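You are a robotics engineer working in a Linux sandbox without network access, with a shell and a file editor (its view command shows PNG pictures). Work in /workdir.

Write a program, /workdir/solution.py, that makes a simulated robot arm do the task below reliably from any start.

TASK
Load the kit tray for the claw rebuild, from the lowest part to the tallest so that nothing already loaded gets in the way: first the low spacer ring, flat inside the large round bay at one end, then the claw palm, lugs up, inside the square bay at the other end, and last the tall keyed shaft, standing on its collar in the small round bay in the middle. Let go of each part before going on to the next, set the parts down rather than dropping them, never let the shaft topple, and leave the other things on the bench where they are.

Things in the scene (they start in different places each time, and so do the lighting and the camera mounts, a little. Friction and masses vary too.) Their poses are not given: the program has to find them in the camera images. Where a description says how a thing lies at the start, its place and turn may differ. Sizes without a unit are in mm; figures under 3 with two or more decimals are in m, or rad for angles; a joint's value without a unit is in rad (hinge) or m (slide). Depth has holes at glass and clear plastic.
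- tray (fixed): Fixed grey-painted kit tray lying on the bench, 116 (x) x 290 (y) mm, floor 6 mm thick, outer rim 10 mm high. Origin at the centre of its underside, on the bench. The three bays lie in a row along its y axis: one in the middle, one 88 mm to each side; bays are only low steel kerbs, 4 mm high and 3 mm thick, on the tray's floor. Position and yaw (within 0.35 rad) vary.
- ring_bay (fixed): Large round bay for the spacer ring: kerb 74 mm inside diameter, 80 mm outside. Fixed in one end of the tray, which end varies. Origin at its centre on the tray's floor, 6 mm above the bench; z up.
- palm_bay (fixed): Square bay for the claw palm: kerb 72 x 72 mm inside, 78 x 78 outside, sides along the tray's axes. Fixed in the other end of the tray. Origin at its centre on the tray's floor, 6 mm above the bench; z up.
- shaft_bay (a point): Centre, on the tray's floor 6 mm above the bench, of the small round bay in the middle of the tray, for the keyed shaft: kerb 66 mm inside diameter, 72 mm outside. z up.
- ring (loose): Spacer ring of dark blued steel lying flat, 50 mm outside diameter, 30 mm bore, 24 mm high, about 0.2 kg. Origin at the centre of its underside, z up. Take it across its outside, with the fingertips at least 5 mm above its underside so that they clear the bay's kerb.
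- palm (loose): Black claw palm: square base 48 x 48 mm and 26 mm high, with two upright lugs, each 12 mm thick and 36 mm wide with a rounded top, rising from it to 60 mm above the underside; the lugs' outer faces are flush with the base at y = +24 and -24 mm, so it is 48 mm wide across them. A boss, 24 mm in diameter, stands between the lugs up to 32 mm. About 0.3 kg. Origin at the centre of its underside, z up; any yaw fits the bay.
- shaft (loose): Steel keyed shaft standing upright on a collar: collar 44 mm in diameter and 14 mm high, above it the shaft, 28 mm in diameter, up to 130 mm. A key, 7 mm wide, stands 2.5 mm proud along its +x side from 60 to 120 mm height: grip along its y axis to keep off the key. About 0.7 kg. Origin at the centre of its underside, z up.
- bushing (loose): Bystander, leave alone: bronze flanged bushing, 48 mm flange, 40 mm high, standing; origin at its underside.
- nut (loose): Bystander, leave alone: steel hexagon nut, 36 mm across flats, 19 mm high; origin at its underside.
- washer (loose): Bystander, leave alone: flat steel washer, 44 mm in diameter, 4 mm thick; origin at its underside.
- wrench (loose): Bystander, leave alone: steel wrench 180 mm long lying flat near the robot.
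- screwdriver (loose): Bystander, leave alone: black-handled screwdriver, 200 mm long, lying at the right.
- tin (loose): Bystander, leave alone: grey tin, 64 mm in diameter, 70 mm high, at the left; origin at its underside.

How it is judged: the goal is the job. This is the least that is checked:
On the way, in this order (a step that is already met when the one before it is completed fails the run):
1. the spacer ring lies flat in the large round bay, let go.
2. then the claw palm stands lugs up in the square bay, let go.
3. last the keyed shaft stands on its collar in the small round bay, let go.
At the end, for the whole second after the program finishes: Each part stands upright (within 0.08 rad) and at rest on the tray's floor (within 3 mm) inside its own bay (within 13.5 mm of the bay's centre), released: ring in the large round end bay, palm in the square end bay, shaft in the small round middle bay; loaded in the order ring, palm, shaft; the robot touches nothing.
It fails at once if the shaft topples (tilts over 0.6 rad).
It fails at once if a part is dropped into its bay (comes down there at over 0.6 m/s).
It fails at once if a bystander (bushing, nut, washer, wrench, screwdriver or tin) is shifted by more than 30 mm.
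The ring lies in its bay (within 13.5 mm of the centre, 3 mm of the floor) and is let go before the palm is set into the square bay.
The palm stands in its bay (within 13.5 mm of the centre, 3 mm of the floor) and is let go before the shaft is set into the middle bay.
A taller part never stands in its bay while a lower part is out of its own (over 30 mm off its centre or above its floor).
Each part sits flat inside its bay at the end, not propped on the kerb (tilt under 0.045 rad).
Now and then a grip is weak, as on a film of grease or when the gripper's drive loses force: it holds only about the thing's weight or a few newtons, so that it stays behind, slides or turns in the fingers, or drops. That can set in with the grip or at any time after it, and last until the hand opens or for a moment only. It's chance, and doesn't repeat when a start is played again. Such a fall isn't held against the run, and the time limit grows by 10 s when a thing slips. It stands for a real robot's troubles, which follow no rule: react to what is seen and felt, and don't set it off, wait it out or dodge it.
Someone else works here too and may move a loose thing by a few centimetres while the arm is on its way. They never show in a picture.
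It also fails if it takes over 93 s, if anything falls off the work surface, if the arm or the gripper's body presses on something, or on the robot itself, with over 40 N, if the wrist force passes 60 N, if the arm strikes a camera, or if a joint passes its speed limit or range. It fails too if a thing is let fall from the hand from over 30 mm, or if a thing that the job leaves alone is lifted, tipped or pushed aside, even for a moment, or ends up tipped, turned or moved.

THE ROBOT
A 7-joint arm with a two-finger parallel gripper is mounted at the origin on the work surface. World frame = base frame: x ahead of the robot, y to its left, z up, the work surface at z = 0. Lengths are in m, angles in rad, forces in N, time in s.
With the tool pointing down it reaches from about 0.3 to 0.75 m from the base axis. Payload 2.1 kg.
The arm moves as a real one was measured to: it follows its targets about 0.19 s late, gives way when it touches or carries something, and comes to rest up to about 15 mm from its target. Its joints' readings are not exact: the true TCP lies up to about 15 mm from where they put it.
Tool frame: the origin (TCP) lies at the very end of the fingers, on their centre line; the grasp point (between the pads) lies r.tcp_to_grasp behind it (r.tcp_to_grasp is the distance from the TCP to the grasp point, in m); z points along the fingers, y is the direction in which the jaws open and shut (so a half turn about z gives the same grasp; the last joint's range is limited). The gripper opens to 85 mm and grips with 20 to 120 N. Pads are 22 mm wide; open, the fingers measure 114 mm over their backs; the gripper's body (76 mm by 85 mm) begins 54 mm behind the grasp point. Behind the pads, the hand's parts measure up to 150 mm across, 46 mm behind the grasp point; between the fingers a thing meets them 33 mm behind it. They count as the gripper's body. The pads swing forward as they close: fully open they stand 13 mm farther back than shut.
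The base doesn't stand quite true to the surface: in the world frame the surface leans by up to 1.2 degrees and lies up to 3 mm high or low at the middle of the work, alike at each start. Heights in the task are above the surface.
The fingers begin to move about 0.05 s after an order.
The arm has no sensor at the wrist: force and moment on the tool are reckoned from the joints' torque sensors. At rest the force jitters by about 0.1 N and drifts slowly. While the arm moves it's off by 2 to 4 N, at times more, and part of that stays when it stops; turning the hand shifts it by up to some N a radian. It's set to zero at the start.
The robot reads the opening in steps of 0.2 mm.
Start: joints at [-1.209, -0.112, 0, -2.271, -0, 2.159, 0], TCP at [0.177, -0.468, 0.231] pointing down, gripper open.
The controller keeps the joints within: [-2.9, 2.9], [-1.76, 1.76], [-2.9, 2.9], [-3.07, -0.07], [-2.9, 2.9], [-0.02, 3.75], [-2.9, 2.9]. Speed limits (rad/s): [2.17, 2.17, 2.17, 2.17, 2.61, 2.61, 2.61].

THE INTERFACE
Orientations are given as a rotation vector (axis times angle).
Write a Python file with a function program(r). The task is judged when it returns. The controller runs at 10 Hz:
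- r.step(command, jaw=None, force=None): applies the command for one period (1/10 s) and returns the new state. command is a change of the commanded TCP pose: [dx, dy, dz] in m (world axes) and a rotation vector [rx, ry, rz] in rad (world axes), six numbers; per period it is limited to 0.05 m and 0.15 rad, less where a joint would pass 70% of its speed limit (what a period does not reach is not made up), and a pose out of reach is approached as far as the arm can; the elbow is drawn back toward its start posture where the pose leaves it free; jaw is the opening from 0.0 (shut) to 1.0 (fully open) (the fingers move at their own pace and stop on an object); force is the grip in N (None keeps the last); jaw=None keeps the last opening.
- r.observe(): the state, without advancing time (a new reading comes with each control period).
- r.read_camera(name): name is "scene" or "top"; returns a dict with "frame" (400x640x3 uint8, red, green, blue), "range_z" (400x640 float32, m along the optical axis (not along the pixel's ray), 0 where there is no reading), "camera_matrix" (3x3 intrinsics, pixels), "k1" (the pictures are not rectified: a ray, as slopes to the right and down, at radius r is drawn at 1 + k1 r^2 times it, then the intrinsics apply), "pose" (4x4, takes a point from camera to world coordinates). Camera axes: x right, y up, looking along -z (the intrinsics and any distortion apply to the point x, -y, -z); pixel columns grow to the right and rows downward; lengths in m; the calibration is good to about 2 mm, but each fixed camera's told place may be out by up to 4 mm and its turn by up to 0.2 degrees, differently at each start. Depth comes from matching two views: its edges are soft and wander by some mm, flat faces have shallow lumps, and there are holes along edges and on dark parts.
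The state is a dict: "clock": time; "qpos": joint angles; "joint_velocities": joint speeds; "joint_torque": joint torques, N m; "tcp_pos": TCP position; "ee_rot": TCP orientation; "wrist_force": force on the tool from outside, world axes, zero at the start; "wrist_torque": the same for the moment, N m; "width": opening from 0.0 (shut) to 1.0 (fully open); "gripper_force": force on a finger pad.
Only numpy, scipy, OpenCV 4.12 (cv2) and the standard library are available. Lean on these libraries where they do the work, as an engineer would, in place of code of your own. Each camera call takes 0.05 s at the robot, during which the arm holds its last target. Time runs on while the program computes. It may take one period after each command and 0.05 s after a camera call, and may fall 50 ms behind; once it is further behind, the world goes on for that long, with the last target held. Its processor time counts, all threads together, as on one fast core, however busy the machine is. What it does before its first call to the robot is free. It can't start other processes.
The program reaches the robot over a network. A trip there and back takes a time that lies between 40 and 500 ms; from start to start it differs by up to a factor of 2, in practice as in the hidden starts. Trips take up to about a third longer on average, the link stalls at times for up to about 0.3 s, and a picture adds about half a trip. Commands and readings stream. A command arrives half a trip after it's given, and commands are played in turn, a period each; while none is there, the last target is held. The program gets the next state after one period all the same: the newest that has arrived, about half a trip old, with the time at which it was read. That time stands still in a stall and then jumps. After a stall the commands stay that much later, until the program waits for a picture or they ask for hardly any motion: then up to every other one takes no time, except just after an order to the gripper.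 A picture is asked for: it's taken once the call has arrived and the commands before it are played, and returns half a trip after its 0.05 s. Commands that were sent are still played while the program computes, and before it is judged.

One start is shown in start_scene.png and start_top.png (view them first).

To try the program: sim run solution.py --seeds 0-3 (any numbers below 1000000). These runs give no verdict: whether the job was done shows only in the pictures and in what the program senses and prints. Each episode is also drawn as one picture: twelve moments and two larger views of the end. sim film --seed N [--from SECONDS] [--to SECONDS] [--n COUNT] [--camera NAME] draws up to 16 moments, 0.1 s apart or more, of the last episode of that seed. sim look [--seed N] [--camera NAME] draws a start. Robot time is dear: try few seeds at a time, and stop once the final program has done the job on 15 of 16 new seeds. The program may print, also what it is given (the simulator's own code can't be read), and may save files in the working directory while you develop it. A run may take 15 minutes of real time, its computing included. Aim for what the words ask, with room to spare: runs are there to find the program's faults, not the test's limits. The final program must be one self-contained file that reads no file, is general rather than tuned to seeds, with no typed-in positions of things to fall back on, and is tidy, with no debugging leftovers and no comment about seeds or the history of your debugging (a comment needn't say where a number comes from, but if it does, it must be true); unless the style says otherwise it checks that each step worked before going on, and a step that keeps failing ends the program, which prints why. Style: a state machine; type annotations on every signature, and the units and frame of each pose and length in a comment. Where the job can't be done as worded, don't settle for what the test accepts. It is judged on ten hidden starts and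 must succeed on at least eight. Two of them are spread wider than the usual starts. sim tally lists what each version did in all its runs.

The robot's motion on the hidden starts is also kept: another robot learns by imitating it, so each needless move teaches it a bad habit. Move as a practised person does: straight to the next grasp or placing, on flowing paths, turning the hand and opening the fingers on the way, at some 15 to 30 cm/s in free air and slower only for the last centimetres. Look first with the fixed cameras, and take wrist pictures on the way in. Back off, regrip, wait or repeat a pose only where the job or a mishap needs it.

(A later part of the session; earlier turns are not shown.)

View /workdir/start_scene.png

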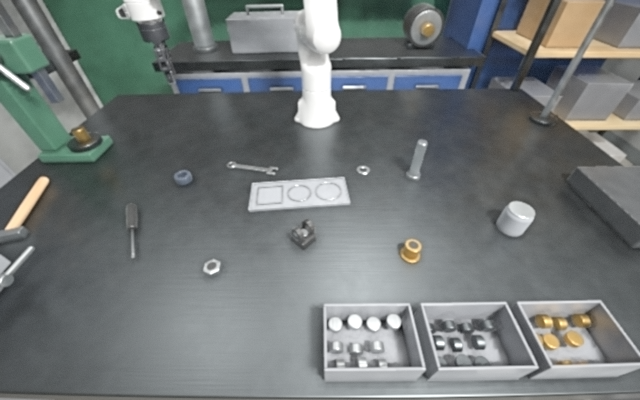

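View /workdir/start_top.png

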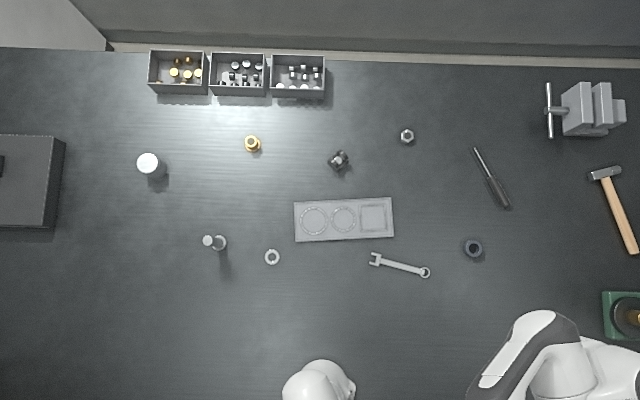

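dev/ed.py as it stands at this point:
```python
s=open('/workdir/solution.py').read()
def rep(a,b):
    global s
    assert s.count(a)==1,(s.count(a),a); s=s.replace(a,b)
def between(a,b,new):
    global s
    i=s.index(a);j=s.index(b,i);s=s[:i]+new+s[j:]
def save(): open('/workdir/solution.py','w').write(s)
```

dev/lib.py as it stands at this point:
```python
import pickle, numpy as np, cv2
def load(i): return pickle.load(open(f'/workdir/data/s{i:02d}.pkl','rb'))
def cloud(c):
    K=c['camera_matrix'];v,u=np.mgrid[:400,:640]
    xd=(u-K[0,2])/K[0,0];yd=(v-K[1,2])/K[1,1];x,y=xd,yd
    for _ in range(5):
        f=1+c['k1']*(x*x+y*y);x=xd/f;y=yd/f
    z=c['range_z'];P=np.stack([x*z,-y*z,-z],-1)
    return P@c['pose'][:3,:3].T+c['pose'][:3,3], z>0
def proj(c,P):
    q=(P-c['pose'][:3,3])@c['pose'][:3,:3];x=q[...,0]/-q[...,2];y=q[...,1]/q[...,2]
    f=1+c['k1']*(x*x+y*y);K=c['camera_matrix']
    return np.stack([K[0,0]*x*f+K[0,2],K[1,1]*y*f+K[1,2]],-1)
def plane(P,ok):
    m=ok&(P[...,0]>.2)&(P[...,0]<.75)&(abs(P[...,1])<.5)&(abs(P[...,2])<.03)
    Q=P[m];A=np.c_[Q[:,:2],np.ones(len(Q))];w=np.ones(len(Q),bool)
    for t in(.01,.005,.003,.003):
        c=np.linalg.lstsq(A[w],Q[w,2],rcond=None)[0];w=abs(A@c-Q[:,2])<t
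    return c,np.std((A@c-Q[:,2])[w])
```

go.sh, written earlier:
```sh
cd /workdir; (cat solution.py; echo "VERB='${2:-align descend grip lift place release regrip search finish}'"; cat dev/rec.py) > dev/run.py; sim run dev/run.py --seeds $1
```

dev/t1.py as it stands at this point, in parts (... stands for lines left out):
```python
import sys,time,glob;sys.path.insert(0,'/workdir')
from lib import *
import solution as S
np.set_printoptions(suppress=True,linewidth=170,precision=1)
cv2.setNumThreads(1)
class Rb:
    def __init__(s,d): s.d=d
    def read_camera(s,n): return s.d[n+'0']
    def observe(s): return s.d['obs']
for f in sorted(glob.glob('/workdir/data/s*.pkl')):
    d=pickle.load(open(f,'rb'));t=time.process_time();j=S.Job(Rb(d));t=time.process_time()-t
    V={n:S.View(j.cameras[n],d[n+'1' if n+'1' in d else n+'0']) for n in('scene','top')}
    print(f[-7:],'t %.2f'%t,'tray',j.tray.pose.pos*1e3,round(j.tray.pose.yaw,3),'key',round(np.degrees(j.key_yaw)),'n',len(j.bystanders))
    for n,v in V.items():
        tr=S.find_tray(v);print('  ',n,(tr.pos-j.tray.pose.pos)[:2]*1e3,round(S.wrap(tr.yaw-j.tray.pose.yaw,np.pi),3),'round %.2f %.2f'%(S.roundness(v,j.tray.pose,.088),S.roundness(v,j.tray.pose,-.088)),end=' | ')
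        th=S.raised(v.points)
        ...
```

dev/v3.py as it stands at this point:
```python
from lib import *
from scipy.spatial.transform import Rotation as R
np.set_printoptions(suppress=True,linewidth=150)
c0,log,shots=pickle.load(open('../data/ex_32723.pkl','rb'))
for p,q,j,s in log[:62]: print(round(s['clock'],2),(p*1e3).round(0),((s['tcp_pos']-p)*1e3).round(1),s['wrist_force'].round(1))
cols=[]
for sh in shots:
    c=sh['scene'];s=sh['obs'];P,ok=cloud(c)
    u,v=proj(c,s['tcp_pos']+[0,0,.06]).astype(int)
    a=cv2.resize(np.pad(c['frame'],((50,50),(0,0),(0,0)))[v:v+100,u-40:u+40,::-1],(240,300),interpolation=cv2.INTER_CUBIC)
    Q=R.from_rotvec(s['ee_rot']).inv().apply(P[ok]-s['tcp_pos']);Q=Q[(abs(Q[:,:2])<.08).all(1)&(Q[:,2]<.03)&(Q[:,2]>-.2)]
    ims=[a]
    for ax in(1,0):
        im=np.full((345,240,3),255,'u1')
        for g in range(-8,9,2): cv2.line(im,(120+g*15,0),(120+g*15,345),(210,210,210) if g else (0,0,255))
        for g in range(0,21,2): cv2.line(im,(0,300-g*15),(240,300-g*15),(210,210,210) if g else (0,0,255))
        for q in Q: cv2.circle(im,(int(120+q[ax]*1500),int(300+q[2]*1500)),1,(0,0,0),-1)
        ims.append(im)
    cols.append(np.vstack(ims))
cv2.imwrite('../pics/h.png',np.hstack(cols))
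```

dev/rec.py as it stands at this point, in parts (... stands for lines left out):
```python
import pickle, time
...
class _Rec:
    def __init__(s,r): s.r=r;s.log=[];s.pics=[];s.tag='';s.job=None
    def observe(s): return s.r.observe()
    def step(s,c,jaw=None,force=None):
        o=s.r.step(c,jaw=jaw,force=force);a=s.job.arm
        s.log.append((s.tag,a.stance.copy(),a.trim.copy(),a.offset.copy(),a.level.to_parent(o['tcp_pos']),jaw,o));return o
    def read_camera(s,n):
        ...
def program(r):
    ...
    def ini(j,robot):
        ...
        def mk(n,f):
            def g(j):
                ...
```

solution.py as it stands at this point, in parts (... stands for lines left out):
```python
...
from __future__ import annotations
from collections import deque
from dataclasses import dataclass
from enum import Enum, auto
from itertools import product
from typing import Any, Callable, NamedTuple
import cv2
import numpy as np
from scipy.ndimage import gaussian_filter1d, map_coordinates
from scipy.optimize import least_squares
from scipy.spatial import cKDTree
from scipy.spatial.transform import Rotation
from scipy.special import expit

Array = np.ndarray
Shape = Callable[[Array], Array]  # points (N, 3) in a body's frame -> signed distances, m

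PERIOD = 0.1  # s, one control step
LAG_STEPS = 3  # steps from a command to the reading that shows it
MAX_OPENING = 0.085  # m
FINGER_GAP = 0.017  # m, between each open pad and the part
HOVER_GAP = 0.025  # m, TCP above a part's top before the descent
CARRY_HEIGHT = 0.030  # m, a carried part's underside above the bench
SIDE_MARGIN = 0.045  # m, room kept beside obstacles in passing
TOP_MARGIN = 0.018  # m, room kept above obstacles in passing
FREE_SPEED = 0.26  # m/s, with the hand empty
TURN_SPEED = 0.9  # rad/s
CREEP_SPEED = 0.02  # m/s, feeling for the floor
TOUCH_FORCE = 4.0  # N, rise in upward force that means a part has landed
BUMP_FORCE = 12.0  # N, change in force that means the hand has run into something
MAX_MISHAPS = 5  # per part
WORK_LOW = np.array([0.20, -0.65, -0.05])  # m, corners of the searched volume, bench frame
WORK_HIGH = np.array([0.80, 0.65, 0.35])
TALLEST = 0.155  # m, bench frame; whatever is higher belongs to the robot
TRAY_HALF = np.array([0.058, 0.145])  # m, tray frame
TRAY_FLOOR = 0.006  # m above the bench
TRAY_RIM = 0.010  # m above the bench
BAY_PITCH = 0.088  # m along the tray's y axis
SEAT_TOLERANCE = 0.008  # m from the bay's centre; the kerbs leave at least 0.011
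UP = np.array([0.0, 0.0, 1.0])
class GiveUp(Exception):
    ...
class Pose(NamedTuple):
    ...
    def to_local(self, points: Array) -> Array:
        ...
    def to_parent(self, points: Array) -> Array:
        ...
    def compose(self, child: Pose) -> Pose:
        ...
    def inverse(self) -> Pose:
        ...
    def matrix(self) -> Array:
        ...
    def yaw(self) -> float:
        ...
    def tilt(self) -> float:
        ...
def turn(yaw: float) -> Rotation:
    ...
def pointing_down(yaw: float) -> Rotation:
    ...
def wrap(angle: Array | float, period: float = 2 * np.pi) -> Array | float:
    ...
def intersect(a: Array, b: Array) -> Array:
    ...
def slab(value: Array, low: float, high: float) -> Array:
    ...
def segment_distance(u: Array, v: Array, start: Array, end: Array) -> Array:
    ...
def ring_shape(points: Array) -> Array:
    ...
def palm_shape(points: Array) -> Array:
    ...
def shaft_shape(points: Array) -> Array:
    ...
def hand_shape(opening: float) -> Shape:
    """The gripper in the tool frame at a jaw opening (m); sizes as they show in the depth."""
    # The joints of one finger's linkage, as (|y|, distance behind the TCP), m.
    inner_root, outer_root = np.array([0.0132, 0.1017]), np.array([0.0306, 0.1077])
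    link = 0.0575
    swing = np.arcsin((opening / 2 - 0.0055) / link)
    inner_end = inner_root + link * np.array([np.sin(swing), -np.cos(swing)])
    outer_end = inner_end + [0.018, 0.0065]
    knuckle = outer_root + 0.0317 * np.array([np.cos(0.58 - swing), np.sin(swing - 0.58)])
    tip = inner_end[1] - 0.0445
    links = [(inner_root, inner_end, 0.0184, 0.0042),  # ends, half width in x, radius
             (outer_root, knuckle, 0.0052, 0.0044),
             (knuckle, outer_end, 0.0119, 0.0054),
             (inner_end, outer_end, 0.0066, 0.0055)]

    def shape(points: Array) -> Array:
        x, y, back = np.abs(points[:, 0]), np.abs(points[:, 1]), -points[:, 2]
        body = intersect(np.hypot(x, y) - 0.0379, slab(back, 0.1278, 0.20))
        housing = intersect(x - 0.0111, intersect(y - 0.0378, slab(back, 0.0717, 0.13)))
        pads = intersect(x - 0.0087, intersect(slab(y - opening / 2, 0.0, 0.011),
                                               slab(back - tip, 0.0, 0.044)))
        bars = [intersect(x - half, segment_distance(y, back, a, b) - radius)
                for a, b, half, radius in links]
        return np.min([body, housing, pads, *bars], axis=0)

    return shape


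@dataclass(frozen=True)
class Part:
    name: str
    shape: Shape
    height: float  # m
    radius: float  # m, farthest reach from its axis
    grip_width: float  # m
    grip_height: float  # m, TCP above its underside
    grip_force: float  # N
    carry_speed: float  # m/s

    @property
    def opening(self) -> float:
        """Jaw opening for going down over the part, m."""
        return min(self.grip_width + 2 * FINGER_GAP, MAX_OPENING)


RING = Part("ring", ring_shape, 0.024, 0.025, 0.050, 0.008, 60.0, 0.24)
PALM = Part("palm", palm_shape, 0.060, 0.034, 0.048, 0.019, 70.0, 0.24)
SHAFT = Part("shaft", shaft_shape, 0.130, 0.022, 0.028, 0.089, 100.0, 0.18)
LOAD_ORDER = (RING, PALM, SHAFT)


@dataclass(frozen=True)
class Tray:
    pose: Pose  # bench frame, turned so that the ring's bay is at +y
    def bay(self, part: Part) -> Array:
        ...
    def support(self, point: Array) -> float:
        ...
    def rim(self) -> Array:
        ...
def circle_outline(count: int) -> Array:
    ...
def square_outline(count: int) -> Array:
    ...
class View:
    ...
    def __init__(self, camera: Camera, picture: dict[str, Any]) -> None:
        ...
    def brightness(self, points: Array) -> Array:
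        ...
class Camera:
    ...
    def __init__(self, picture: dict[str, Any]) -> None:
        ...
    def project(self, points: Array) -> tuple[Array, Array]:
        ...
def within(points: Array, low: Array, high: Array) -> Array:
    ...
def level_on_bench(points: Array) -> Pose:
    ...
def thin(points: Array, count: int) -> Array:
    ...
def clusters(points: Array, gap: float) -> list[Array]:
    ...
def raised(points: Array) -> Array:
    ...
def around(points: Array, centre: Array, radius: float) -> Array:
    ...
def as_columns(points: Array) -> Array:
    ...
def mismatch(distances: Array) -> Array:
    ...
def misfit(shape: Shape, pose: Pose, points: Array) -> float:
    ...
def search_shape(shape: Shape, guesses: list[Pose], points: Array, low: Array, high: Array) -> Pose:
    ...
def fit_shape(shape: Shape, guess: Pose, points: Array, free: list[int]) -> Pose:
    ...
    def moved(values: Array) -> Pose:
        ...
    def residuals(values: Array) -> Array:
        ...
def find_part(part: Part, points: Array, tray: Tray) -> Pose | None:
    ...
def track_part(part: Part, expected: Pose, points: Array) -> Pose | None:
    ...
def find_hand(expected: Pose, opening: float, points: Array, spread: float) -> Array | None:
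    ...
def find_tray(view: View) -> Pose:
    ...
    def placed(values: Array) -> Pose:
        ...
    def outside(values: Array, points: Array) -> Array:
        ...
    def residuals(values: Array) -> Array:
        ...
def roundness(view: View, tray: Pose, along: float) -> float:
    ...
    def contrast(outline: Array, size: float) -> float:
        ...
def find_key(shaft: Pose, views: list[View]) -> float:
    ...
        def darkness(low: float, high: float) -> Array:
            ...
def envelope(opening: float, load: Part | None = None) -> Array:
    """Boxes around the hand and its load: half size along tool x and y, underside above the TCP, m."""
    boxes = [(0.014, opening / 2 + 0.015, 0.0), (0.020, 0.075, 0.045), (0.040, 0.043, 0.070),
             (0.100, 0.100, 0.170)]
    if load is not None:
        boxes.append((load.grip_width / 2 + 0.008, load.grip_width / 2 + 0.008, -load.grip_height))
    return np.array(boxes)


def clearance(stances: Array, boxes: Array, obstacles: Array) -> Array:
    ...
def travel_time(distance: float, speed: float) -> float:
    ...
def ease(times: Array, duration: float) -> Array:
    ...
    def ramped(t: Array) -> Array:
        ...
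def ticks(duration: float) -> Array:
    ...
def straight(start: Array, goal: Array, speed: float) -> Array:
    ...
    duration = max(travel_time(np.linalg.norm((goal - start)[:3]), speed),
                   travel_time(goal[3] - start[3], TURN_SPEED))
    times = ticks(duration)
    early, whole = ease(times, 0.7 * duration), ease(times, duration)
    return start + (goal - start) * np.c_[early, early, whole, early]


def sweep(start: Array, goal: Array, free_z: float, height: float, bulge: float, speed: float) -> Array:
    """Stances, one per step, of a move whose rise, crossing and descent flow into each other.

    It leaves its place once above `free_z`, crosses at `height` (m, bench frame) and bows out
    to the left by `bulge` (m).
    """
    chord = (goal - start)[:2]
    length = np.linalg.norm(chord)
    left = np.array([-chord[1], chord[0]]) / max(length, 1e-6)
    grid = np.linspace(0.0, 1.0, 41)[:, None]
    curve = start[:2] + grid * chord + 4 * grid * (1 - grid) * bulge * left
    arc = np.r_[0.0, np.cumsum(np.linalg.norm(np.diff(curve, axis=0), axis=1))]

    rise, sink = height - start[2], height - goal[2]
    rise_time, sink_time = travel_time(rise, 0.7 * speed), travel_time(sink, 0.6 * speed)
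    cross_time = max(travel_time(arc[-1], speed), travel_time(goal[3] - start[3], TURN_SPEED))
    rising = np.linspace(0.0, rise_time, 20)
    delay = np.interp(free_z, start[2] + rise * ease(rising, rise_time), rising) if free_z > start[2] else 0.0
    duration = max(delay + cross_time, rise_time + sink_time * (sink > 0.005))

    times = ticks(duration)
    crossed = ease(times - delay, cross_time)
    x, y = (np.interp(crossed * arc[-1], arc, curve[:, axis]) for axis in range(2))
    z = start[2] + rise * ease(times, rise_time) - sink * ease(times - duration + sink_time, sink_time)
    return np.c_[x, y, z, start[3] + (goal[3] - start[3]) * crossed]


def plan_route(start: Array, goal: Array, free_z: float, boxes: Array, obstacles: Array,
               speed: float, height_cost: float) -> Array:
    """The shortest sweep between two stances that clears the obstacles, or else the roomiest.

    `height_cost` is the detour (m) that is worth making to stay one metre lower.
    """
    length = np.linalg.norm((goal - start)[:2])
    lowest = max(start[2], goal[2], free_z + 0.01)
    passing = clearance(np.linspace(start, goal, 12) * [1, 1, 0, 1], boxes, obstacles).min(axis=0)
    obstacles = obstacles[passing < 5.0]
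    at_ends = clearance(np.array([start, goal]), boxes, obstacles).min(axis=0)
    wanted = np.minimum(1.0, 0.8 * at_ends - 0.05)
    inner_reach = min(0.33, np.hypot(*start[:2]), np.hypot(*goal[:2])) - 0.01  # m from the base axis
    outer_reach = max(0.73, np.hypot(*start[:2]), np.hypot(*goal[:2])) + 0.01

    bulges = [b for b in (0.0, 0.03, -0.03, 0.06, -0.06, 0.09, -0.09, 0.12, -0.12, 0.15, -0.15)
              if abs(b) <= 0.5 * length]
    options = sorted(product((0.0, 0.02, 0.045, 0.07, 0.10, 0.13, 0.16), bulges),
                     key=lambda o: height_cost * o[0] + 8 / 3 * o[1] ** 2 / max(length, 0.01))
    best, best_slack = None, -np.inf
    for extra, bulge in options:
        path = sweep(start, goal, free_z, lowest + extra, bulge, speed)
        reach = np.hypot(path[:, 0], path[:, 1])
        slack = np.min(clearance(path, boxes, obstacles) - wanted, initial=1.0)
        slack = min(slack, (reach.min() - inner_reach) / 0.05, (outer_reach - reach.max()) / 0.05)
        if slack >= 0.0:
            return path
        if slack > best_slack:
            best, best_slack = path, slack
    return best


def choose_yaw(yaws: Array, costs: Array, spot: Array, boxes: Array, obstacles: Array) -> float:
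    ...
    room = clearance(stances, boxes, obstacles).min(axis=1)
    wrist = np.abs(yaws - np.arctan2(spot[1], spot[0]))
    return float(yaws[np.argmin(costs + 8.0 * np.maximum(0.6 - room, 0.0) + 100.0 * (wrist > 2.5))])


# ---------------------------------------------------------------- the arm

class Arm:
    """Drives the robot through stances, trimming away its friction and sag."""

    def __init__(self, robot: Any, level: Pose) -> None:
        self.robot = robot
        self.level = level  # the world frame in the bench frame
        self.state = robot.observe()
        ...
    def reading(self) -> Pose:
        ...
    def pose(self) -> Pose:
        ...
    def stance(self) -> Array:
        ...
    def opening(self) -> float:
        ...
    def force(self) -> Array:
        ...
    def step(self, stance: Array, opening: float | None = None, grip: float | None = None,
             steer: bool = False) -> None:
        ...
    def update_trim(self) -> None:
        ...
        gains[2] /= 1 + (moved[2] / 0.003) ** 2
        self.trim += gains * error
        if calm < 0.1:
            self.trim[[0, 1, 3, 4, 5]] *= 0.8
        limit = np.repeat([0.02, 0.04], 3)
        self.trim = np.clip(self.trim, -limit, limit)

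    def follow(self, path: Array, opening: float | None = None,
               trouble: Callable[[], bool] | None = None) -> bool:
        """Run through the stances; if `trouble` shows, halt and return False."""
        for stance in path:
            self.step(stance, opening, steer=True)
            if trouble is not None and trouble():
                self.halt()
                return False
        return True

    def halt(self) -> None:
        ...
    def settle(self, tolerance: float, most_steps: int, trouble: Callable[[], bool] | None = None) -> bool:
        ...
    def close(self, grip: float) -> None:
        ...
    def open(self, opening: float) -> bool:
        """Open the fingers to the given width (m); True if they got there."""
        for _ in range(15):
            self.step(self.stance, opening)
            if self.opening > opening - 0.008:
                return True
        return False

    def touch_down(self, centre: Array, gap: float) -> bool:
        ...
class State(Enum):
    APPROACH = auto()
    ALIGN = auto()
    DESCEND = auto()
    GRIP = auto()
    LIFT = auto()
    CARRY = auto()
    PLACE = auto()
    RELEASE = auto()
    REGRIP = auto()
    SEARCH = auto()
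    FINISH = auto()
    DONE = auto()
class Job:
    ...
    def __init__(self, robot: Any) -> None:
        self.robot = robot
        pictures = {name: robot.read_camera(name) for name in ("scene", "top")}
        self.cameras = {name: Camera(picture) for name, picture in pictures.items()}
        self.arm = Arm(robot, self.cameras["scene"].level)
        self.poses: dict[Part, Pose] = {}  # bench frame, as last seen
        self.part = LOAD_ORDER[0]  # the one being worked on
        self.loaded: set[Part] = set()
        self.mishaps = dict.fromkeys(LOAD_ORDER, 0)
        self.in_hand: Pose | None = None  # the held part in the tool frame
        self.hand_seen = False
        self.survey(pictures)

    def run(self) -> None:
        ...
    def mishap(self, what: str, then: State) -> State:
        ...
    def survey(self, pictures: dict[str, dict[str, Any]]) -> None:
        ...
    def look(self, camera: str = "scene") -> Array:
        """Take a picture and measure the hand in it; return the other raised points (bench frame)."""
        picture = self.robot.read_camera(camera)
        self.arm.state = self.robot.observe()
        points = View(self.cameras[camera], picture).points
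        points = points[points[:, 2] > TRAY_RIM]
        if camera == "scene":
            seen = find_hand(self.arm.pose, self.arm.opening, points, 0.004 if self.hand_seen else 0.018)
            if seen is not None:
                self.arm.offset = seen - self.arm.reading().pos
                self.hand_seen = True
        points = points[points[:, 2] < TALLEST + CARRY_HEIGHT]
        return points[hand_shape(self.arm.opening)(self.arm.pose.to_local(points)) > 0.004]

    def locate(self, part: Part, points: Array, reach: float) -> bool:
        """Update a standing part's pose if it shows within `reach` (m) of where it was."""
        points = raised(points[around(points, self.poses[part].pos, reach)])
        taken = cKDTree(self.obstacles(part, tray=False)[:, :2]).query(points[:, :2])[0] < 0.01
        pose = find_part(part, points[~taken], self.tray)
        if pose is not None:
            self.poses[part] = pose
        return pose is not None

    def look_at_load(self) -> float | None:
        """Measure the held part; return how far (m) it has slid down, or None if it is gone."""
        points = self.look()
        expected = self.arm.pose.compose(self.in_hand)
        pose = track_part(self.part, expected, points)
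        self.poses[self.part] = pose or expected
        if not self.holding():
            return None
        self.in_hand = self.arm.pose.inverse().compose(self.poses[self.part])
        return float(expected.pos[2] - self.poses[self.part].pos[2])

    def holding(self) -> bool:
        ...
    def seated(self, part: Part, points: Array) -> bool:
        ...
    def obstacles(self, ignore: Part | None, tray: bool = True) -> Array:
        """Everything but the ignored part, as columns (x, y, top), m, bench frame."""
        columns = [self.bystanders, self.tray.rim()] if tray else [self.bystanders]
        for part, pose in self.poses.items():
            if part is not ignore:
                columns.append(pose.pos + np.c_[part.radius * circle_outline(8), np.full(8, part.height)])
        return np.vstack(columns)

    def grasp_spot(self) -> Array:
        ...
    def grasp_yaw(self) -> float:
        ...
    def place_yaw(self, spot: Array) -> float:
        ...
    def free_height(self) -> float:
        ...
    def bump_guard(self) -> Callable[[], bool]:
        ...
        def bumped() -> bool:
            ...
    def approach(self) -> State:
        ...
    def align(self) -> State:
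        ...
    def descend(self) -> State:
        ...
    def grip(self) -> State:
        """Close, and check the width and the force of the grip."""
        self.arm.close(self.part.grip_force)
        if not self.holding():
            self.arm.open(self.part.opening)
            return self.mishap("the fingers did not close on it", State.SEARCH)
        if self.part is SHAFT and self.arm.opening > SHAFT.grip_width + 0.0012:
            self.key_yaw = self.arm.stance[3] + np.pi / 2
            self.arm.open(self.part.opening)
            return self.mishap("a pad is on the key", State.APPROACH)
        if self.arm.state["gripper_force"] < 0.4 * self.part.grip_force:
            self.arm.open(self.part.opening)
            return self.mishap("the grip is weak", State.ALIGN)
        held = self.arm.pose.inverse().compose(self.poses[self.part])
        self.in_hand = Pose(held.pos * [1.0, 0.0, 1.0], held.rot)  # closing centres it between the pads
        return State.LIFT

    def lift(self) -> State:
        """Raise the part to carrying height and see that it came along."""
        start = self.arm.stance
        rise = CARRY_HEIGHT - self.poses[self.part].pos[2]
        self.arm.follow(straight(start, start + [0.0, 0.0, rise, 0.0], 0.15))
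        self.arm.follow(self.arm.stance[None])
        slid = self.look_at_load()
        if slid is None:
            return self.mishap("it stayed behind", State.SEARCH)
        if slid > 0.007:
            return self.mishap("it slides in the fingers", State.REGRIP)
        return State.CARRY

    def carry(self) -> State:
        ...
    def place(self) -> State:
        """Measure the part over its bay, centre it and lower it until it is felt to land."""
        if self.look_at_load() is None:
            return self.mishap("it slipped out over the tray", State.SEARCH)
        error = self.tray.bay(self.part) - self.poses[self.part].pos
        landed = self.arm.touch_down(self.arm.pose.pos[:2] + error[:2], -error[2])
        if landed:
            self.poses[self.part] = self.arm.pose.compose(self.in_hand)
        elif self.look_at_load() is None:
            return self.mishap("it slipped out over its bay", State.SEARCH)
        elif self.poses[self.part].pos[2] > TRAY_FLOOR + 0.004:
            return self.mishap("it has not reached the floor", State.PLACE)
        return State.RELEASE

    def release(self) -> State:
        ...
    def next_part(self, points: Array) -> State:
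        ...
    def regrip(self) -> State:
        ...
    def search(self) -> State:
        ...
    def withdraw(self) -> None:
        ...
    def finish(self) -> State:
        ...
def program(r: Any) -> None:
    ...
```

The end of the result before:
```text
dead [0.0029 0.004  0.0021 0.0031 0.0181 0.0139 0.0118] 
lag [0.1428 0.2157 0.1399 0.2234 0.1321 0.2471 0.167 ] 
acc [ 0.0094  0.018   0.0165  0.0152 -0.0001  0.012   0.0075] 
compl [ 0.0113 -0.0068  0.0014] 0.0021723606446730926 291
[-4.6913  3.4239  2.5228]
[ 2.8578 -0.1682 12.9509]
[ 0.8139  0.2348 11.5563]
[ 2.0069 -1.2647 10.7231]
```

```bash
cd /workdir/dev; python3 - <<'E'
from ed import *
between('class Arm:','    def follow(','''def jacobian(joints: Array, tcp: Array) -> Array:
    """TCP shift and turn (6 rows; m and rad, world axes) per rad of each joint (7 columns)."""
    origin, axes, columns = np.zeros(3), np.eye(3), []
    for (reach, twist, rise), angle in zip(LINKS, joints):
        origin = origin + reach * axes[:, 0]
        axes = axes @ Rotation.from_euler("XZ", [twist, angle]).as_matrix()
        origin = origin + rise * axes[:, 2]
        columns.append(np.r_[np.cross(axes[:, 2], tcp - origin), axes[:, 2]])
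    return np.array(columns).T


class Arm:
    """Drives the robot through stances, making up for its friction and sag."""

    def __init__(self, robot: Any, level: Pose) -> None:
        self.robot = robot
        self.level = level  # the world frame in the bench frame
        self.state = robot.observe()
        self.sent = self.reading()  # the commanded TCP pose, bench frame
        self.offset = np.zeros(3)  # m, bench frame: where the TCP is seen, less its reading
        self.aims = deque([np.r_[self.sent.pos, self.sent.yaw]] * 5, maxlen=5)  # stances less the offset
        self.load = 0.0  # N, weight in the hand
        # Added to the commands; m and rad, bench axes.
        self.lead = np.zeros(6)  # against friction and the load
        self.trim = np.zeros(6)  # against whatever error remains

    def reading(self) -> Pose:
        """The TCP pose by the joint readings, bench frame."""
        return self.level.compose(Pose(self.state["tcp_pos"], Rotation.from_rotvec(self.state["ee_rot"])))

    @property
    def pose(self) -> Pose:
        """The best estimate of the TCP pose, bench frame."""
        reading = self.reading()
        return Pose(reading.pos + self.offset, reading.rot)

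    @property
    def velocity(self) -> Array:
        """Of the TCP, m/s, world axes."""
        return jacobian(self.state["qpos"], self.state["tcp_pos"])[:3] @ self.state["joint_velocities"]

    @property
    def stance(self) -> Array:
        """The stance last asked for."""
        return self.aims[-1] + np.r_[self.offset, 0.0]

    @property
    def opening(self) -> float:
        """Between the pads, m."""
        return float(self.state["width"]) * MAX_OPENING

    @property
    def force(self) -> Array:
        """On the tool from outside, N, world axes."""
        return np.asarray(self.state["wrist_force"])

    def step(self, stance: Array, opening: float | None = None, grip: float | None = None,
             steer: bool = False) -> None:
        """One period toward a stance; `steer` corrects the tracking, for use in free air."""
        aim = stance - np.r_[self.offset, 0.0]
        if steer:
            self.update_lead(aim)
            self.update_trim()
        self.aims.append(aim)
        extra = self.lead + self.trim
        target = Pose(aim[:3] + extra[:3], Rotation.from_rotvec(extra[3:]) * pointing_down(aim[3]))
        change = np.array([target.pos - self.sent.pos, (target.rot * self.sent.rot.inv()).as_rotvec()])
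        jaw = None if opening is None else opening / MAX_OPENING
        self.state = self.robot.step(self.level.rot.inv().apply(change).ravel(), jaw=jaw, force=grip)
        self.sent = target

    def error(self, aim: Array) -> Array:
        """From the reading to an aim: shift and turn, m and rad, bench axes."""
        reading = self.reading()
        return np.r_[aim[:3] - reading.pos, (pointing_down(aim[3]) * reading.rot.inv()).as_rotvec()]

    def update_lead(self, aim: Array) -> None:
        """Lead each joint by its dead band in the direction that it still has to go."""
        weighted = jacobian(self.state["qpos"], self.state["tcp_pos"]) * DEAD_BANDS
        to_go = DEAD_BANDS * (np.linalg.pinv(weighted) @ self.error(aim))  # rad per joint
        wanted = weighted @ np.tanh(to_go / 0.004)
        wanted[2] += SAG * self.load
        self.lead += 0.5 * (wanted - self.lead)

    def update_trim(self) -> None:
        """Integrate the error along the axes that are nearly at rest; in fast moves let it fade."""
        moved = np.abs(np.diff(self.aims, axis=0)).max(axis=0)
        level = 1 / (1 + (moved[2] / 0.003) ** 2)
        calm = 1 / (1 + (np.hypot(*moved[:2]) / 0.004) ** 2 + (moved[3] / 0.03) ** 2)
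        gains = 0.1 * np.maximum(level, 0.3) * np.full(6, calm)
        gains[2] = 0.1 * level
        fade = 0.2 * np.array([1 - calm, 1 - calm, 1 - level, 1 - calm, 1 - calm, 1 - calm])
        limit = np.repeat([0.015, 0.03], 3)
        self.trim = np.clip((1 - fade) * self.trim + gains * self.error(self.aims[-LAG_STEPS]), -limit, limit)

''')
rep('''MAX_OPENING =''','''PICTURE_AGE = 0.05  # s by which a picture precedes the reading that comes with it
# The arm's links: length along x (m), twist about x (rad), length along the next joint's axis (m).
LINKS = [(0.0, 0.0, 0.333), (0.0, -np.pi / 2, 0.0), (0.0, np.pi / 2, 0.316), (0.0825, np.pi / 2, 0.0),
         (-0.0825, -np.pi / 2, 0.384), (0.0, np.pi / 2, 0.0), (0.088, np.pi / 2, 0.0)]
DEAD_BANDS = np.array([0.003, 0.004, 0.002, 0.003, 0.016, 0.014, 0.012])  # rad a joint stops short
SAG = 0.0013  # m that the TCP sinks per N of load
MAX_OPENING =''')
rep("FINGER_GAP = 0.017","FINGER_GAP = 0.024")
rep('''    grip_force: float  # N
''','''    grip_force: float  # N
    weight: float  # N
''')
rep('60.0, 0.24','60.0, 2.0, 0.24');rep('70.0, 0.24','70.0, 3.0, 0.24');rep('100.0, 0.18','100.0, 7.0, 0.18')
rep('''        """Open the fingers to the given width (m); True if they got there."""
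''','''        """Open the fingers to the given width (m); True if they got there."""
        self.load = 0.0
''')
rep('''        rise = CARRY_HEIGHT - self.poses[self.part].pos[2]
''','''        rise = CARRY_HEIGHT - self.poses[self.part].pos[2]
        self.arm.load = self.part.weight
''')
rep("self.arm.opening > SHAFT.grip_width + 0.0012:","self.arm.opening > SHAFT.grip_width - 0.001:  # the pads give 0.002 m")
# picture timing
between('        if camera == "scene":','    def locate(','''        travel = PICTURE_AGE * self.arm.velocity
        self.hand = Pose(self.arm.pose.pos - travel, self.arm.pose.rot)
        if camera == "scene":
            seen = find_hand(self.hand, self.arm.opening, points, 0.004 if self.hand_seen else 0.018)
            if seen is not None:
                self.arm.offset = seen + travel - self.arm.reading().pos
                self.hand, self.hand_seen = Pose(seen, self.hand.rot), True
        points = points[points[:, 2] < TALLEST + CARRY_HEIGHT]
        return points[hand_shape(self.arm.opening)(self.hand.to_local(points)) > 0.004]

''')
rep('''        self.hand_seen = False
''','''        self.hand = self.arm.pose  # the TCP in the latest picture, bench frame
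        self.hand_seen = False
''')
rep("expected = self.arm.pose.compose(self.in_hand)","expected = self.hand.compose(self.in_hand)")
rep("self.in_hand = self.arm.pose.inverse().compose(self.poses[self.part])","self.in_hand = self.hand.inverse().compose(self.poses[self.part])")
rep("error = self.tray.bay(self.part) - self.poses[self.part].pos\n        landed","error = self.tray.bay(self.part) - self.arm.pose.compose(self.in_hand).pos\n        landed")
# routes
between('def sweep(','    rise, sink =','''def bow(start: Array, goal: Array, along: float, aside: float) -> Array:
    """Points (x, y; m, bench frame) of a curve that is drawn toward a point beside the chord.

    That point lies at the share `along` of the chord and `aside` (m) to its left.
    """
    chord = goal[:2] - start[:2]
    left = np.array([-chord[1], chord[0]]) / max(np.linalg.norm(chord), 1e-6)
    share = np.linspace(0.0, 1.0, 31)[:, None]
    return start[:2] + share ** 2 * chord + 2 * share * (1 - share) * (along * chord + aside * left)


def arc_lengths(curve: Array) -> Array:
    return np.r_[0.0, np.cumsum(np.linalg.norm(np.diff(curve, axis=0), axis=1))]


def sweep(start: Array, goal: Array, curve: Array, free_z: float, height: float, speed: float) -> Array:
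    """Stances, one per step, of a move whose rise, crossing and descent flow into each other.

    It leaves its place once above `free_z` and follows the curve at `height` (m, bench frame).
    """
    arc = arc_lengths(curve)
''')
between('    bulges = [b','        reach = np.hypot','''    asides = [aside for aside in (0.05, 0.10, 0.15, 0.21, 0.28) if aside < 1.2 * length]
    curves = [bow(start, goal, 0.5, 0.0)] + [bow(start, goal, along, side * aside)
                                             for along, side, aside in product((0.1, 0.5, 0.95), (1, -1), asides)]
    options = sorted(product(curves, (0.0, 0.02, 0.045, 0.07, 0.10, 0.13, 0.16)),
                     key=lambda option: arc_lengths(option[0])[-1] + height_cost * option[1])
    best, best_slack = None, -np.inf
    for curve, extra in options:
        path = sweep(start, goal, curve, free_z, lowest + extra, speed)
''')
rep("load.grip_width / 2 + 0.008, load.grip_width / 2 + 0.008, -load","min(load.radius, 0.025), min(load.radius, 0.025), -load")
rep('''                columns.append(pose.pos + np.c_[part.radius * circle_outline(8), np.full(8, part.height)])''',
'''                outline = square_outline(8) * part.grip_width / 2 if part is PALM else circle_outline(8) * part.radius
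                columns.append(pose.to_parent(np.c_[outline, np.full(8, part.height)]))''')
save()
E
sed -i 's/a.trim.copy()/a.trim+a.lead/' rec.py
cat > t4.py <<'E'
import sys,time,glob;sys.path.insert(0,'/workdir')
from lib import *
import solution as S
np.set_printoptions(suppress=True,linewidth=170,precision=1)
class Rb:
    def __init__(s,d): s.d=d
    def read_camera(s,n): return s.d[n+'0']
    def observe(s): return s.d['obs']
ims=[]
for f in sorted(glob.glob('/workdir/data/s*.pkl'))[int(sys.argv[1]):int(sys.argv[2])]:
    d=pickle.load(open(f,'rb'));j=S.Job(Rb(d));im=cv2.resize(d['top0']['frame'][...,::-1],None,fx=1.5,fy=1.5);out=[]
    def draw(path,col,t0):
        u,v=j.cameras['top'].project(path[:,:3]*[1,1,0]);cv2.polylines(im,[(np.c_[u,v]*1.5).astype(int)],False,col,1)
        out.append('%3.0f/%.1fs/y%.1f/%.2f'%((path[:,2].max()-max(path[0,2],path[-1,2]))*1e3,len(path)/10,path[-1,3],time.time()-t0))
    def put(st): j.arm.aims.append(st);S.Arm.pose=property(lambda a:S.Pose(a.stance[:3],S.pointing_down(a.stance[3])))
    put(j.arm.stance)
    for p in S.LOAD_ORDER:
        j.part=p;t=time.time();g=np.r_[j.poses[p].pos+(p.height+S.HOVER_GAP)*S.UP,j.grasp_yaw()]
        draw(S.plan_route(j.arm.stance,g,j.free_height(),S.envelope(.085),j.obstacles(None),S.FREE_SPEED,1.),(0,255,0),t)
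        g[2]=p.grip_height+.03;put(g);t=time.time();bay=j.tray.bay(p);y=j.place_yaw(bay+p.grip_height*S.UP);h=np.r_[bay[:2],g[2],y]
        draw(S.plan_route(g,h,0,S.envelope(p.grip_width,p),j.obstacles(p),p.carry_speed,6. if p is S.SHAFT else 2.),(0,0,255) if p is S.SHAFT else (255,200,0),t)
        j.poses[p]=S.Pose(bay,S.turn(j.poses[p].yaw+y-g[3]));h[2]=p.grip_height+.006;put(h)
    print(f[-9:],*out);ims.append(im[130:480,170:820])
while len(ims)%3: ims.append(ims[0]*0)
cv2.imwrite('../pics/h.png',np.vstack([np.hstack(ims[k:k+3]) for k in range(0,len(ims),3)]))
E
python3 t4.py 0 8
```

View /workdir/pics/h.png

```text
a/s00.pkl   0/3.3s/y-0.0/0.02   0/1.5s/y-0.0/0.02   0/2.6s/y1.2/0.21   0/1.7s/y1.6/0.01   0/3.3s/y-0.2/0.26  19/3.0s/y-0.2/0.05
a/s01.pkl   0/3.8s/y-0.5/0.02   0/2.0s/y-0.5/0.02   0/2.1s/y0.4/0.02   0/2.4s/y-0.3/0.03   0/2.3s/y0.2/0.31 100/3.2s/y0.2/0.25
a/s02.pkl   0/3.1s/y-0.0/0.04   0/1.7s/y-0.0/0.02   0/2.4s/y-1.2/0.27  18/2.5s/y-0.3/0.03   0/2.3s/y0.1/0.26   0/3.3s/y0.1/0.06
a/s03.pkl   0/2.3s/y0.1/0.02   0/2.6s/y0.1/0.02   0/2.4s/y1.2/0.24  18/2.8s/y0.3/0.06   0/2.8s/y-1.0/0.19   0/1.6s/y-1.0/0.01
a/s04.pkl   0/2.3s/y0.0/0.02   0/2.4s/y0.0/0.02   0/2.4s/y1.2/0.28   0/2.1s/y1.4/0.02   0/2.1s/y1.5/0.20   0/2.9s/y1.5/0.04
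a/s05.pkl   0/4.0s/y-0.6/0.02   0/1.7s/y-0.6/0.01   0/1.9s/y0.1/0.01   0/1.9s/y-0.3/0.02   0/2.7s/y-1.6/0.23   0/2.4s/y-1.6/0.03
a/s06.pkl   0/3.7s/y-0.4/0.03   0/1.6s/y-0.4/0.02   0/2.2s/y-1.5/0.02  18/2.3s/y-1.8/0.03   0/2.3s/y-2.3/0.28   0/3.3s/y-2.3/0.05
a/s07.pkl   0/3.0s/y0.0/0.05   0/1.8s/y0.0/0.03   0/2.8s/y1.0/0.31   0/1.9s/y1.5/0.02   0/2.7s/y1.9/0.25  19/2.2s/y1.9/0.05
```

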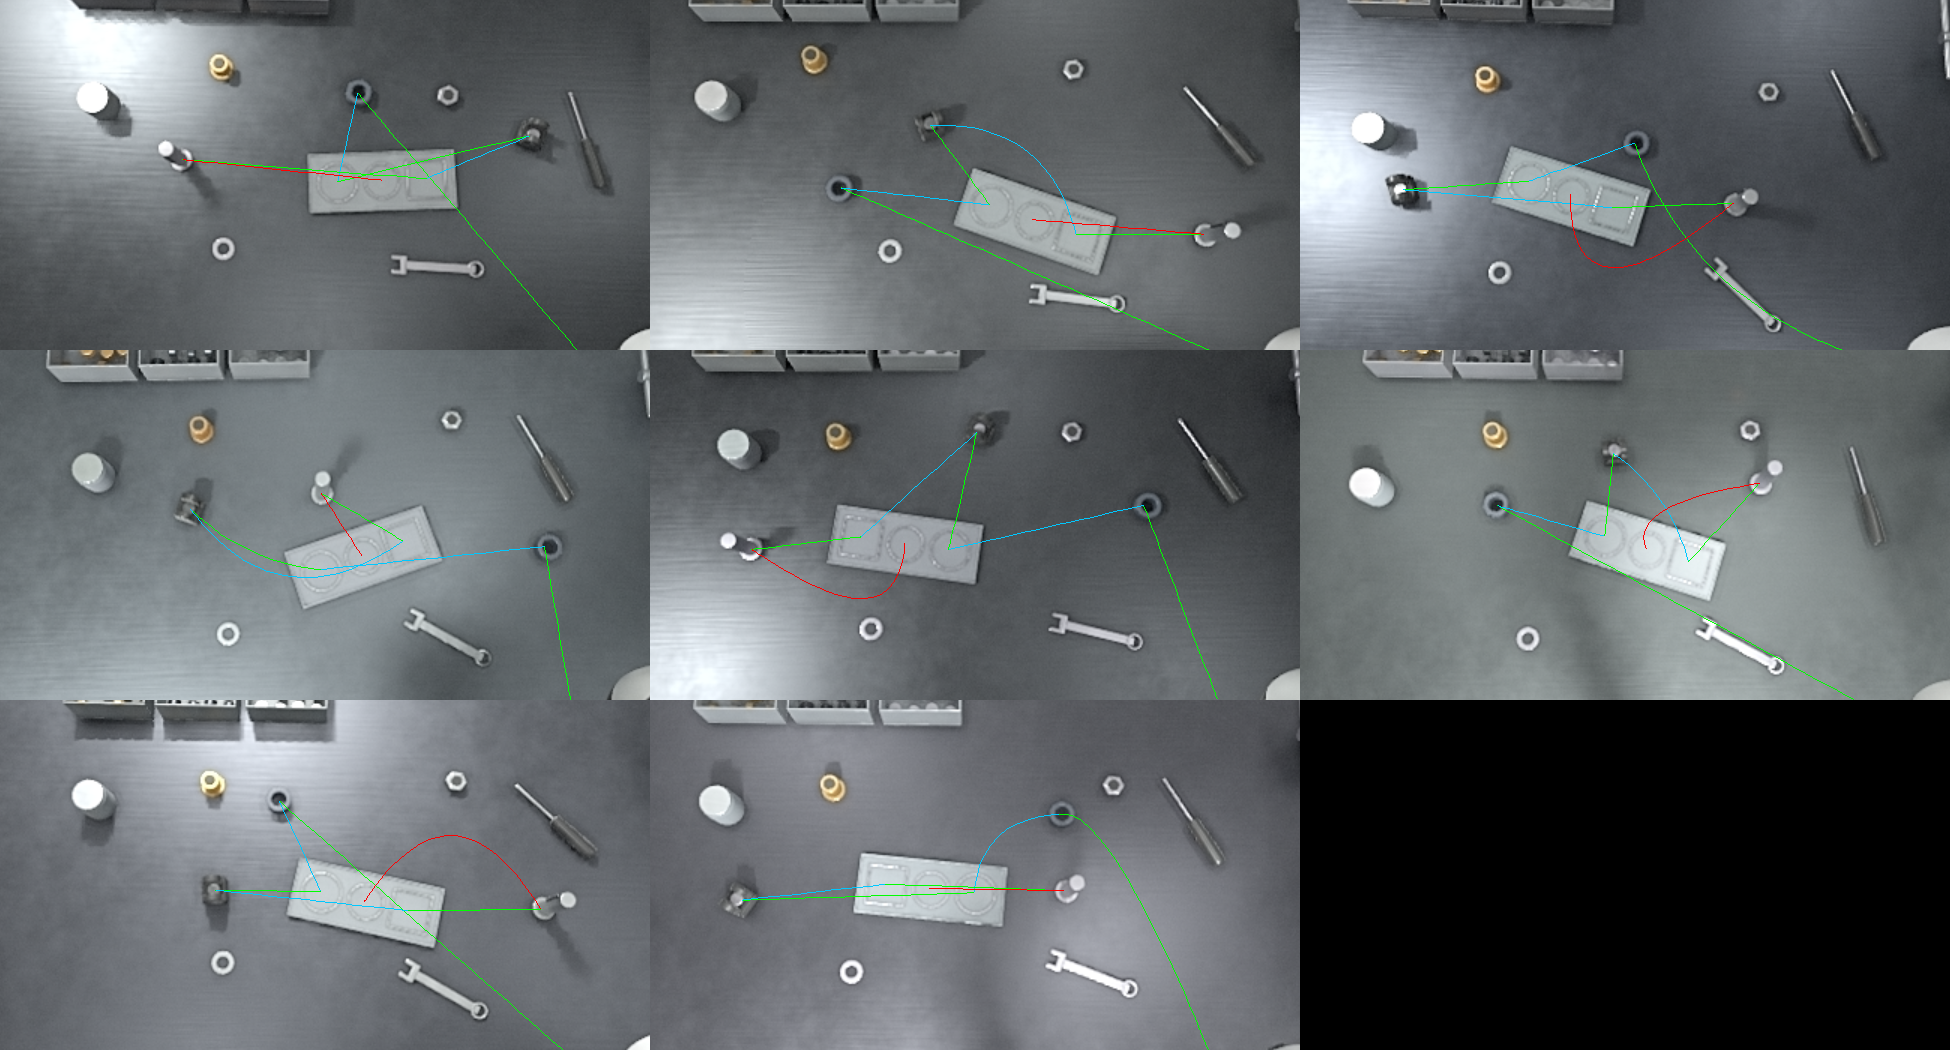

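```bash
cd /workdir/dev; python3 - <<'E'
from ed import *
rep("wanted = np.minimum(1.0, 0.8 * at_ends - 0.05)","wanted = np.minimum(1.0, at_ends - 0.2 * np.abs(at_ends) - 0.05)  # no more than the ends allow")
rep("product((0.1, 0.5, 0.95), (1, -1), asides)","product((0.1, 0.5, 0.9, 1.2), (1, -1), asides)")
rep("lowest = max(start[2], goal[2], free_z + 0.01)","lowest = max(start[2], goal[2], free_z + TOP_MARGIN)")
save()
E
python3 t4.py 0 8; bash go.sh 0,2
```

```text
a/s00.pkl   0/3.3s/y-0.0/0.03   0/1.5s/y-0.0/0.03   0/2.6s/y1.2/0.03   0/1.7s/y1.6/0.03   0/3.3s/y-0.2/0.03   0/3.6s/y-0.2/0.06
a/s01.pkl   0/3.8s/y-0.5/0.02   0/2.0s/y-0.5/0.02   0/2.1s/y0.4/0.02   0/2.4s/y-0.3/0.03   0/2.3s/y0.2/0.02   0/3.2s/y0.2/0.05
a/s02.pkl   0/3.1s/y-0.0/0.03   0/1.7s/y-0.0/0.01   0/2.4s/y-1.2/0.01  18/2.5s/y-0.3/0.02   0/2.3s/y0.1/0.01   0/3.2s/y0.1/0.05
a/s03.pkl   0/2.3s/y0.1/0.01   0/2.6s/y0.1/0.01   0/2.4s/y1.2/0.01  18/2.8s/y0.3/0.05   0/2.8s/y-1.0/0.02   0/1.6s/y-1.0/0.01
a/s04.pkl   0/2.3s/y0.0/0.02   0/2.4s/y0.0/0.02   0/2.4s/y1.2/0.02   0/2.1s/y1.4/0.02   0/2.1s/y1.5/0.02   0/3.2s/y1.5/0.05
a/s05.pkl   0/4.0s/y-0.6/0.02   0/1.7s/y-0.6/0.02   0/1.9s/y0.1/0.02   0/1.9s/y-0.3/0.03   0/2.7s/y-1.6/0.02   0/2.4s/y-1.6/0.04
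a/s06.pkl   0/3.7s/y-0.4/0.03   0/1.6s/y-0.4/0.02   0/2.2s/y-1.5/0.02  18/2.3s/y-1.8/0.05   0/2.3s/y-2.3/0.04   0/3.3s/y-2.3/0.05
a/s07.pkl   0/3.0s/y0.0/0.04   0/1.8s/y0.0/0.03   0/2.8s/y1.0/0.02   0/1.9s/y1.5/0.02   0/2.7s/y1.9/0.02  19/2.2s/y1.9/0.05
seed 0: ran (39.1 s, 0.19 s of it while the program computed)
  peaks (forces smoothed over 0.04 s; joint_speed as a share of its limit): {'wrist_N': 8.96, 'joint_speed': 0.43}
  printed:
    tray [ 429.6 -125.5    0. ] -0.34 {'ring': array([493., 248.]), 'palm': array([618.,  75.]), 'shaft': array([ 400., -452.])} key 0.44
      4.5 ring:align     off [-6.5 -3.9  1.9] trk [-2.7 -2.2 -0.9] part [  9.5   5.1 -42. ] tilt 0.00 yaw -0.53 w 85.1 g 0 F [-5.7 -0.7 -1.6]
      6.0 ring:descend   off [-6.3 -3.2  1.6] trk [-1.6 -0.6  0.5] part [ 1.4 -0.1 -0.2] tilt 0.00 yaw -0.53 w 85.1 g 0 F [-5.  -0.5 -0.6]
      6.5 ring:grip      off [-6.3 -3.2  1.6] trk [-0.7  0.4  1.1] part [ 0.5 -1.1 -0.8] tilt 0.00 yaw -0.53 w 47.8 g 62 F [-5.7 -0.5 -2.1]
      7.3 ring:lift      off [-6.6 -3.5 -1.3] trk [ 1.9  1.6 -5.5] part [ 0.4 -3.2 -1.2] tilt 0.03 yaw -0.53 w 47.8 g 62 F [-5.2 -1.  -2.3]
     11.7 ring:place     off [-6.6  0.8  0.9] trk [-1.7  0.9  4.5] part [-1.6  0.9 -1.1] tilt 0.05 yaw -0.53 w 47.8 g 62 F [-7.1 -0.3  2.1]
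     12.3 ring:release   off [-6.8  1.   0.5] trk [-1.5  1.1  4.4] part [-2.3  0.9 -0.7] tilt 0.01 yaw -0.53 w 85.1 g 0 F [-5.5 -0.5 -1.1]
     14.6 palm:align     off [-7.6 -0.  -0.8] trk [-4.6  2.6 -5. ] part [  5.6  -2.2 -59.7] tilt 0.00 yaw 0.38 w 85.1 g 0 F [-10.   -6.9  -1. ]
     16.4 palm:descend   off [-7.5 -0.1 -0.6] trk [-0.4 -0.4  1.8] part [ 0.3  0.5 -2.1] tilt 0.00 yaw 0.40 w 85.1 g 0 F [-10.8  -6.3   0.2]
     17.0 palm:grip      off [-7.5 -0.1 -0.6] trk [1.  0.7 2.6] part [-1.1 -0.6 -2.8] tilt 0.00 yaw 0.40 w 47.1 g 76 F [-9.2 -7.  -3.1]
     17.9 palm:lift      off [-7.4 -0.4 -3.2] trk [ 1.1 -0.7 -6.7] part [-0.5  0.7 -3.5] tilt 0.02 yaw 0.40 w 47.1 g 76 F [-9.6 -5.6 -3.9]
     23.0 palm:place     off [-7.1  3.3  1. ] trk [ 0.6  0.8 10.6] part [1.4 1.4 0.2] tilt 0.02 yaw -0.33 w 46.8 g 80 F [-7.7 -0.7  1.9]
     23.5 palm:release   off [-6.7  3.2  0.7] trk [-0.1  1.6  6.8] part [ 1.3  1.4 -0.2] tilt 0.01 yaw -0.33 w 85.1 g 0 F [-7.2 -0.5 -0.4]
     26.3 shaft:align    off [-3.9  3.  -0.9] trk [-2.8  2.4 -5.4] part [  0.1  -2.2 -59. ] tilt 0.00 yaw 0.24 w 76.1 g 0 F [-10.   -5.6  -0.8]
     28.2 shaft:descend  off [-3.8  3.5 -1.4] trk [ 2.9 -0.3 -1.3] part [-3.1 -0.2  1.8] tilt 0.00 yaw 0.24 w 76.1 g 0 F [-10.2  -4.9  -0.4]
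     28.9 shaft:grip     off [-3.8  3.5 -1.4] trk [ 4.1 -1.6 -0.6] part [-4.2  1.1  1.1] tilt 0.00 yaw 0.24 w 25.8 g 99 F [-9.3 -4.1  0.4]
     29.9 shaft:lift     off [-3.6  2.7 -3. ] trk [-0.5  1.2 -8.2] part [-6.3  2.6 -0.9] tilt 0.03 yaw 0.24 w 25.8 g 98 F [-10.2  -3.9  -6.4]
     35.6 shaft:place    off [-5.8  1.5  2.2] trk [-1.7  0.1  5.1] part [ 0.3 -0.3  0.1] tilt 0.04 yaw 0.24 w 25.8 g 98 F [-11.   -5.6  -1.2]
     36.3 shaft:release  off [-6.   1.7  0.8] trk [ 1.  -0.7  6.7] part [-0.3 -0.4 -1.1] tilt 0.02 yaw 0.24 w 76.1 g 0 F [-9.8 -5.5  0.8]
     37.7 shaft:finish   off [-5.2  1.5  0.1] trk [ 2.5 -1.5 -1.4] part [ 0.5  1.2 -1.1] tilt 0.00 yaw 0.24 w 76.1 g 0 F [-9.5 -5.8 -0.6]
    The ring, the palm and the shaft are seated in their bays.
    log 51689
seed 2: ran (38.43 s, 0.18 s of it while the program computed)
  peaks (forces smoothed over 0.04 s; joint_speed as a share of its limit): {'wrist_N': 9.51, 'joint_speed': 0.45}; upsets: ['ring was moved 19 mm at 2.9 s']
  printed:
    tray [478.6  97.4   0. ] -0.29 {'ring': array([586., -30.]), 'palm': array([482., 426.]), 'shaft': array([ 467., -228.])} key 0.26
    3.7 s, ring: it has been moved
      3.7 ring:align     off [-6.9  3.8 -5.5] trk [-4.3  3.4 -1.5] part [ 27.6 -14.9 -34. ] tilt 0.00 yaw -0.03 w 85.1 g 0 F [-0.3  1.6  0. ]
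      4.5 ring:align     off [-7.   4.4 -5.9] trk [-4.3 -3.6 -0.1] part [  4.7   2.8 -40.4] tilt 0.00 yaw -0.01 w 85.1 g 0 F [1.  2.7 0.5]
      5.9 ring:descend   off [-6.6  4.3 -6.7] trk [-0.8  1.1  1.6] part [ 0.3 -1.1 -0.9] tilt 0.00 yaw -0.01 w 85.1 g 0 F [-0.3  1.   0.9]
      6.4 ring:grip      off [-6.6  4.3 -6.7] trk [1.4 1.3 2.9] part [-1.8 -1.2 -2.2] tilt 0.00 yaw -0.01 w 47.3 g 62 F [ 0.5  0.3 -2.5]
      7.2 ring:lift      off [-6.6  4.4 -9.1] trk [ 2.3 -0.3 -5.9] part [-0.6  1.3 -3.1] tilt 0.02 yaw -0.01 w 47.3 g 62 F [-1.5  2.  -1.1]
     11.4 ring:place     off [-6.4  0.5 -5.7] trk [-1.1 -3.   4.4] part [-1.  -3.1 -1.2] tilt 0.05 yaw -0.01 w 47.3 g 62 F [-0.8  0.2  2.8]
     12.0 ring:release   off [-6.3 -0.2 -6.1] trk [-1.2 -2.7  4.2] part [-0.6 -3.3 -1.4] tilt 0.03 yaw -0.01 w 85.1 g 0 F [0.1 0.8 0.4]
     14.7 palm:align     off [-4.9 -1.2 -6. ] trk [-4.2 -3.4 -3. ] part [  2.6   4.4 -63. ] tilt 0.00 yaw -1.23 w 85.1 g 0 F [ 0.6 -0.7 -0.5]
     16.5 palm:descend   off [-6.1 -1.3 -6.2] trk [ 0.2 -1.9  1.8] part [ 1.   2.  -1.7] tilt 0.00 yaw -1.24 w 85.1 g 0 F [ 0.8 -0.8 -0.1]
     17.1 palm:grip      off [-6.1 -1.3 -6.2] trk [1.7 0.3 3. ] part [-0.5 -0.2 -2.9] tilt 0.00 yaw -1.24 w 47.1 g 78 F [-0.3 -0.4  1.3]
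     18.0 palm:lift      off [-5.7 -1.3 -8.4] trk [ 0.4 -0.1 -8.2] part [-3.1  0.2 -4. ] tilt 0.04 yaw -1.24 w 47.1 g 77 F [-0.1 -0.7 -3.6]
     22.9 palm:place     off [-6.6  1.9 -5.1] trk [-0.7  1.   5.5] part [-0.3  1.   0.9] tilt 0.03 yaw -0.29 w 47.1 g 78 F [-1.6  0.6  2.9]
     23.4 palm:release   off [-6.8  1.5 -5.7] trk [0.1 1.3 5.5] part [-0.4  1.8  0.3] tilt 0.01 yaw -0.29 w 85.1 g 0 F [-0.4  1.   0.6]
     26.0 shaft:align    off [-5.2  4.2 -7.3] trk [-3.8 -1.  -3.3] part [  2.5  -1.8 -61.1] tilt 0.00 yaw 0.06 w 76.1 g 0 F [0.6 2.1 0.5]
     27.7 shaft:descend  off [-5.6  5.8 -6.3] trk [ 2.   0.  -0.2] part [-1.6 -1.5 -0.8] tilt 0.00 yaw 0.06 w 76.1 g 0 F [0.  1.2 0.6]
     28.3 shaft:grip     off [-5.6  5.8 -6.3] trk [ 3.2 -1.   0.4] part [-2.8 -0.5 -1.4] tilt 0.00 yaw 0.06 w 25.8 g 99 F [-0.5  1.6  1.2]
     29.2 shaft:lift     off [-4.9  5.  -9. ] trk [-1.8  2.4 -8.6] part [-5.   4.4 -3.1] tilt 0.02 yaw 0.06 w 25.8 g 98 F [-0.2  0.7 -6.3]
     34.9 shaft:place    off [-5.9  1.1 -6.2] trk [-2.4 -1.9  4.7] part [-0.9 -1.6 -0.7] tilt 0.02 yaw 0.06 w 25.8 g 98 F [-2.1  1.1 -2.2]
     35.6 shaft:release  off [-6.   1.3 -5.7] trk [ 1.3 -1.4  6.7] part [-1.4 -0.5 -0.2] tilt 0.02 yaw 0.06 w 76.1 g 0 F [ 0.2  1.1 -0.7]
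     37.0 shaft:finish   off [-5.7  0.9 -6.4] trk [ 2.5 -0.1 -1. ] part [-1.5 -0.2 -0.4] tilt 0.02 yaw 0.06 w 76.1 g 0 F [ 0.1  1.6 -0.5]
    The ring, the palm and the shaft are seated in their bays.
    log 71626
seed 0 drawn, picture: /workdir/pics/film_14_0.png
seed 2 drawn, picture: /workdir/pics/film_14_2.png
2 run
```

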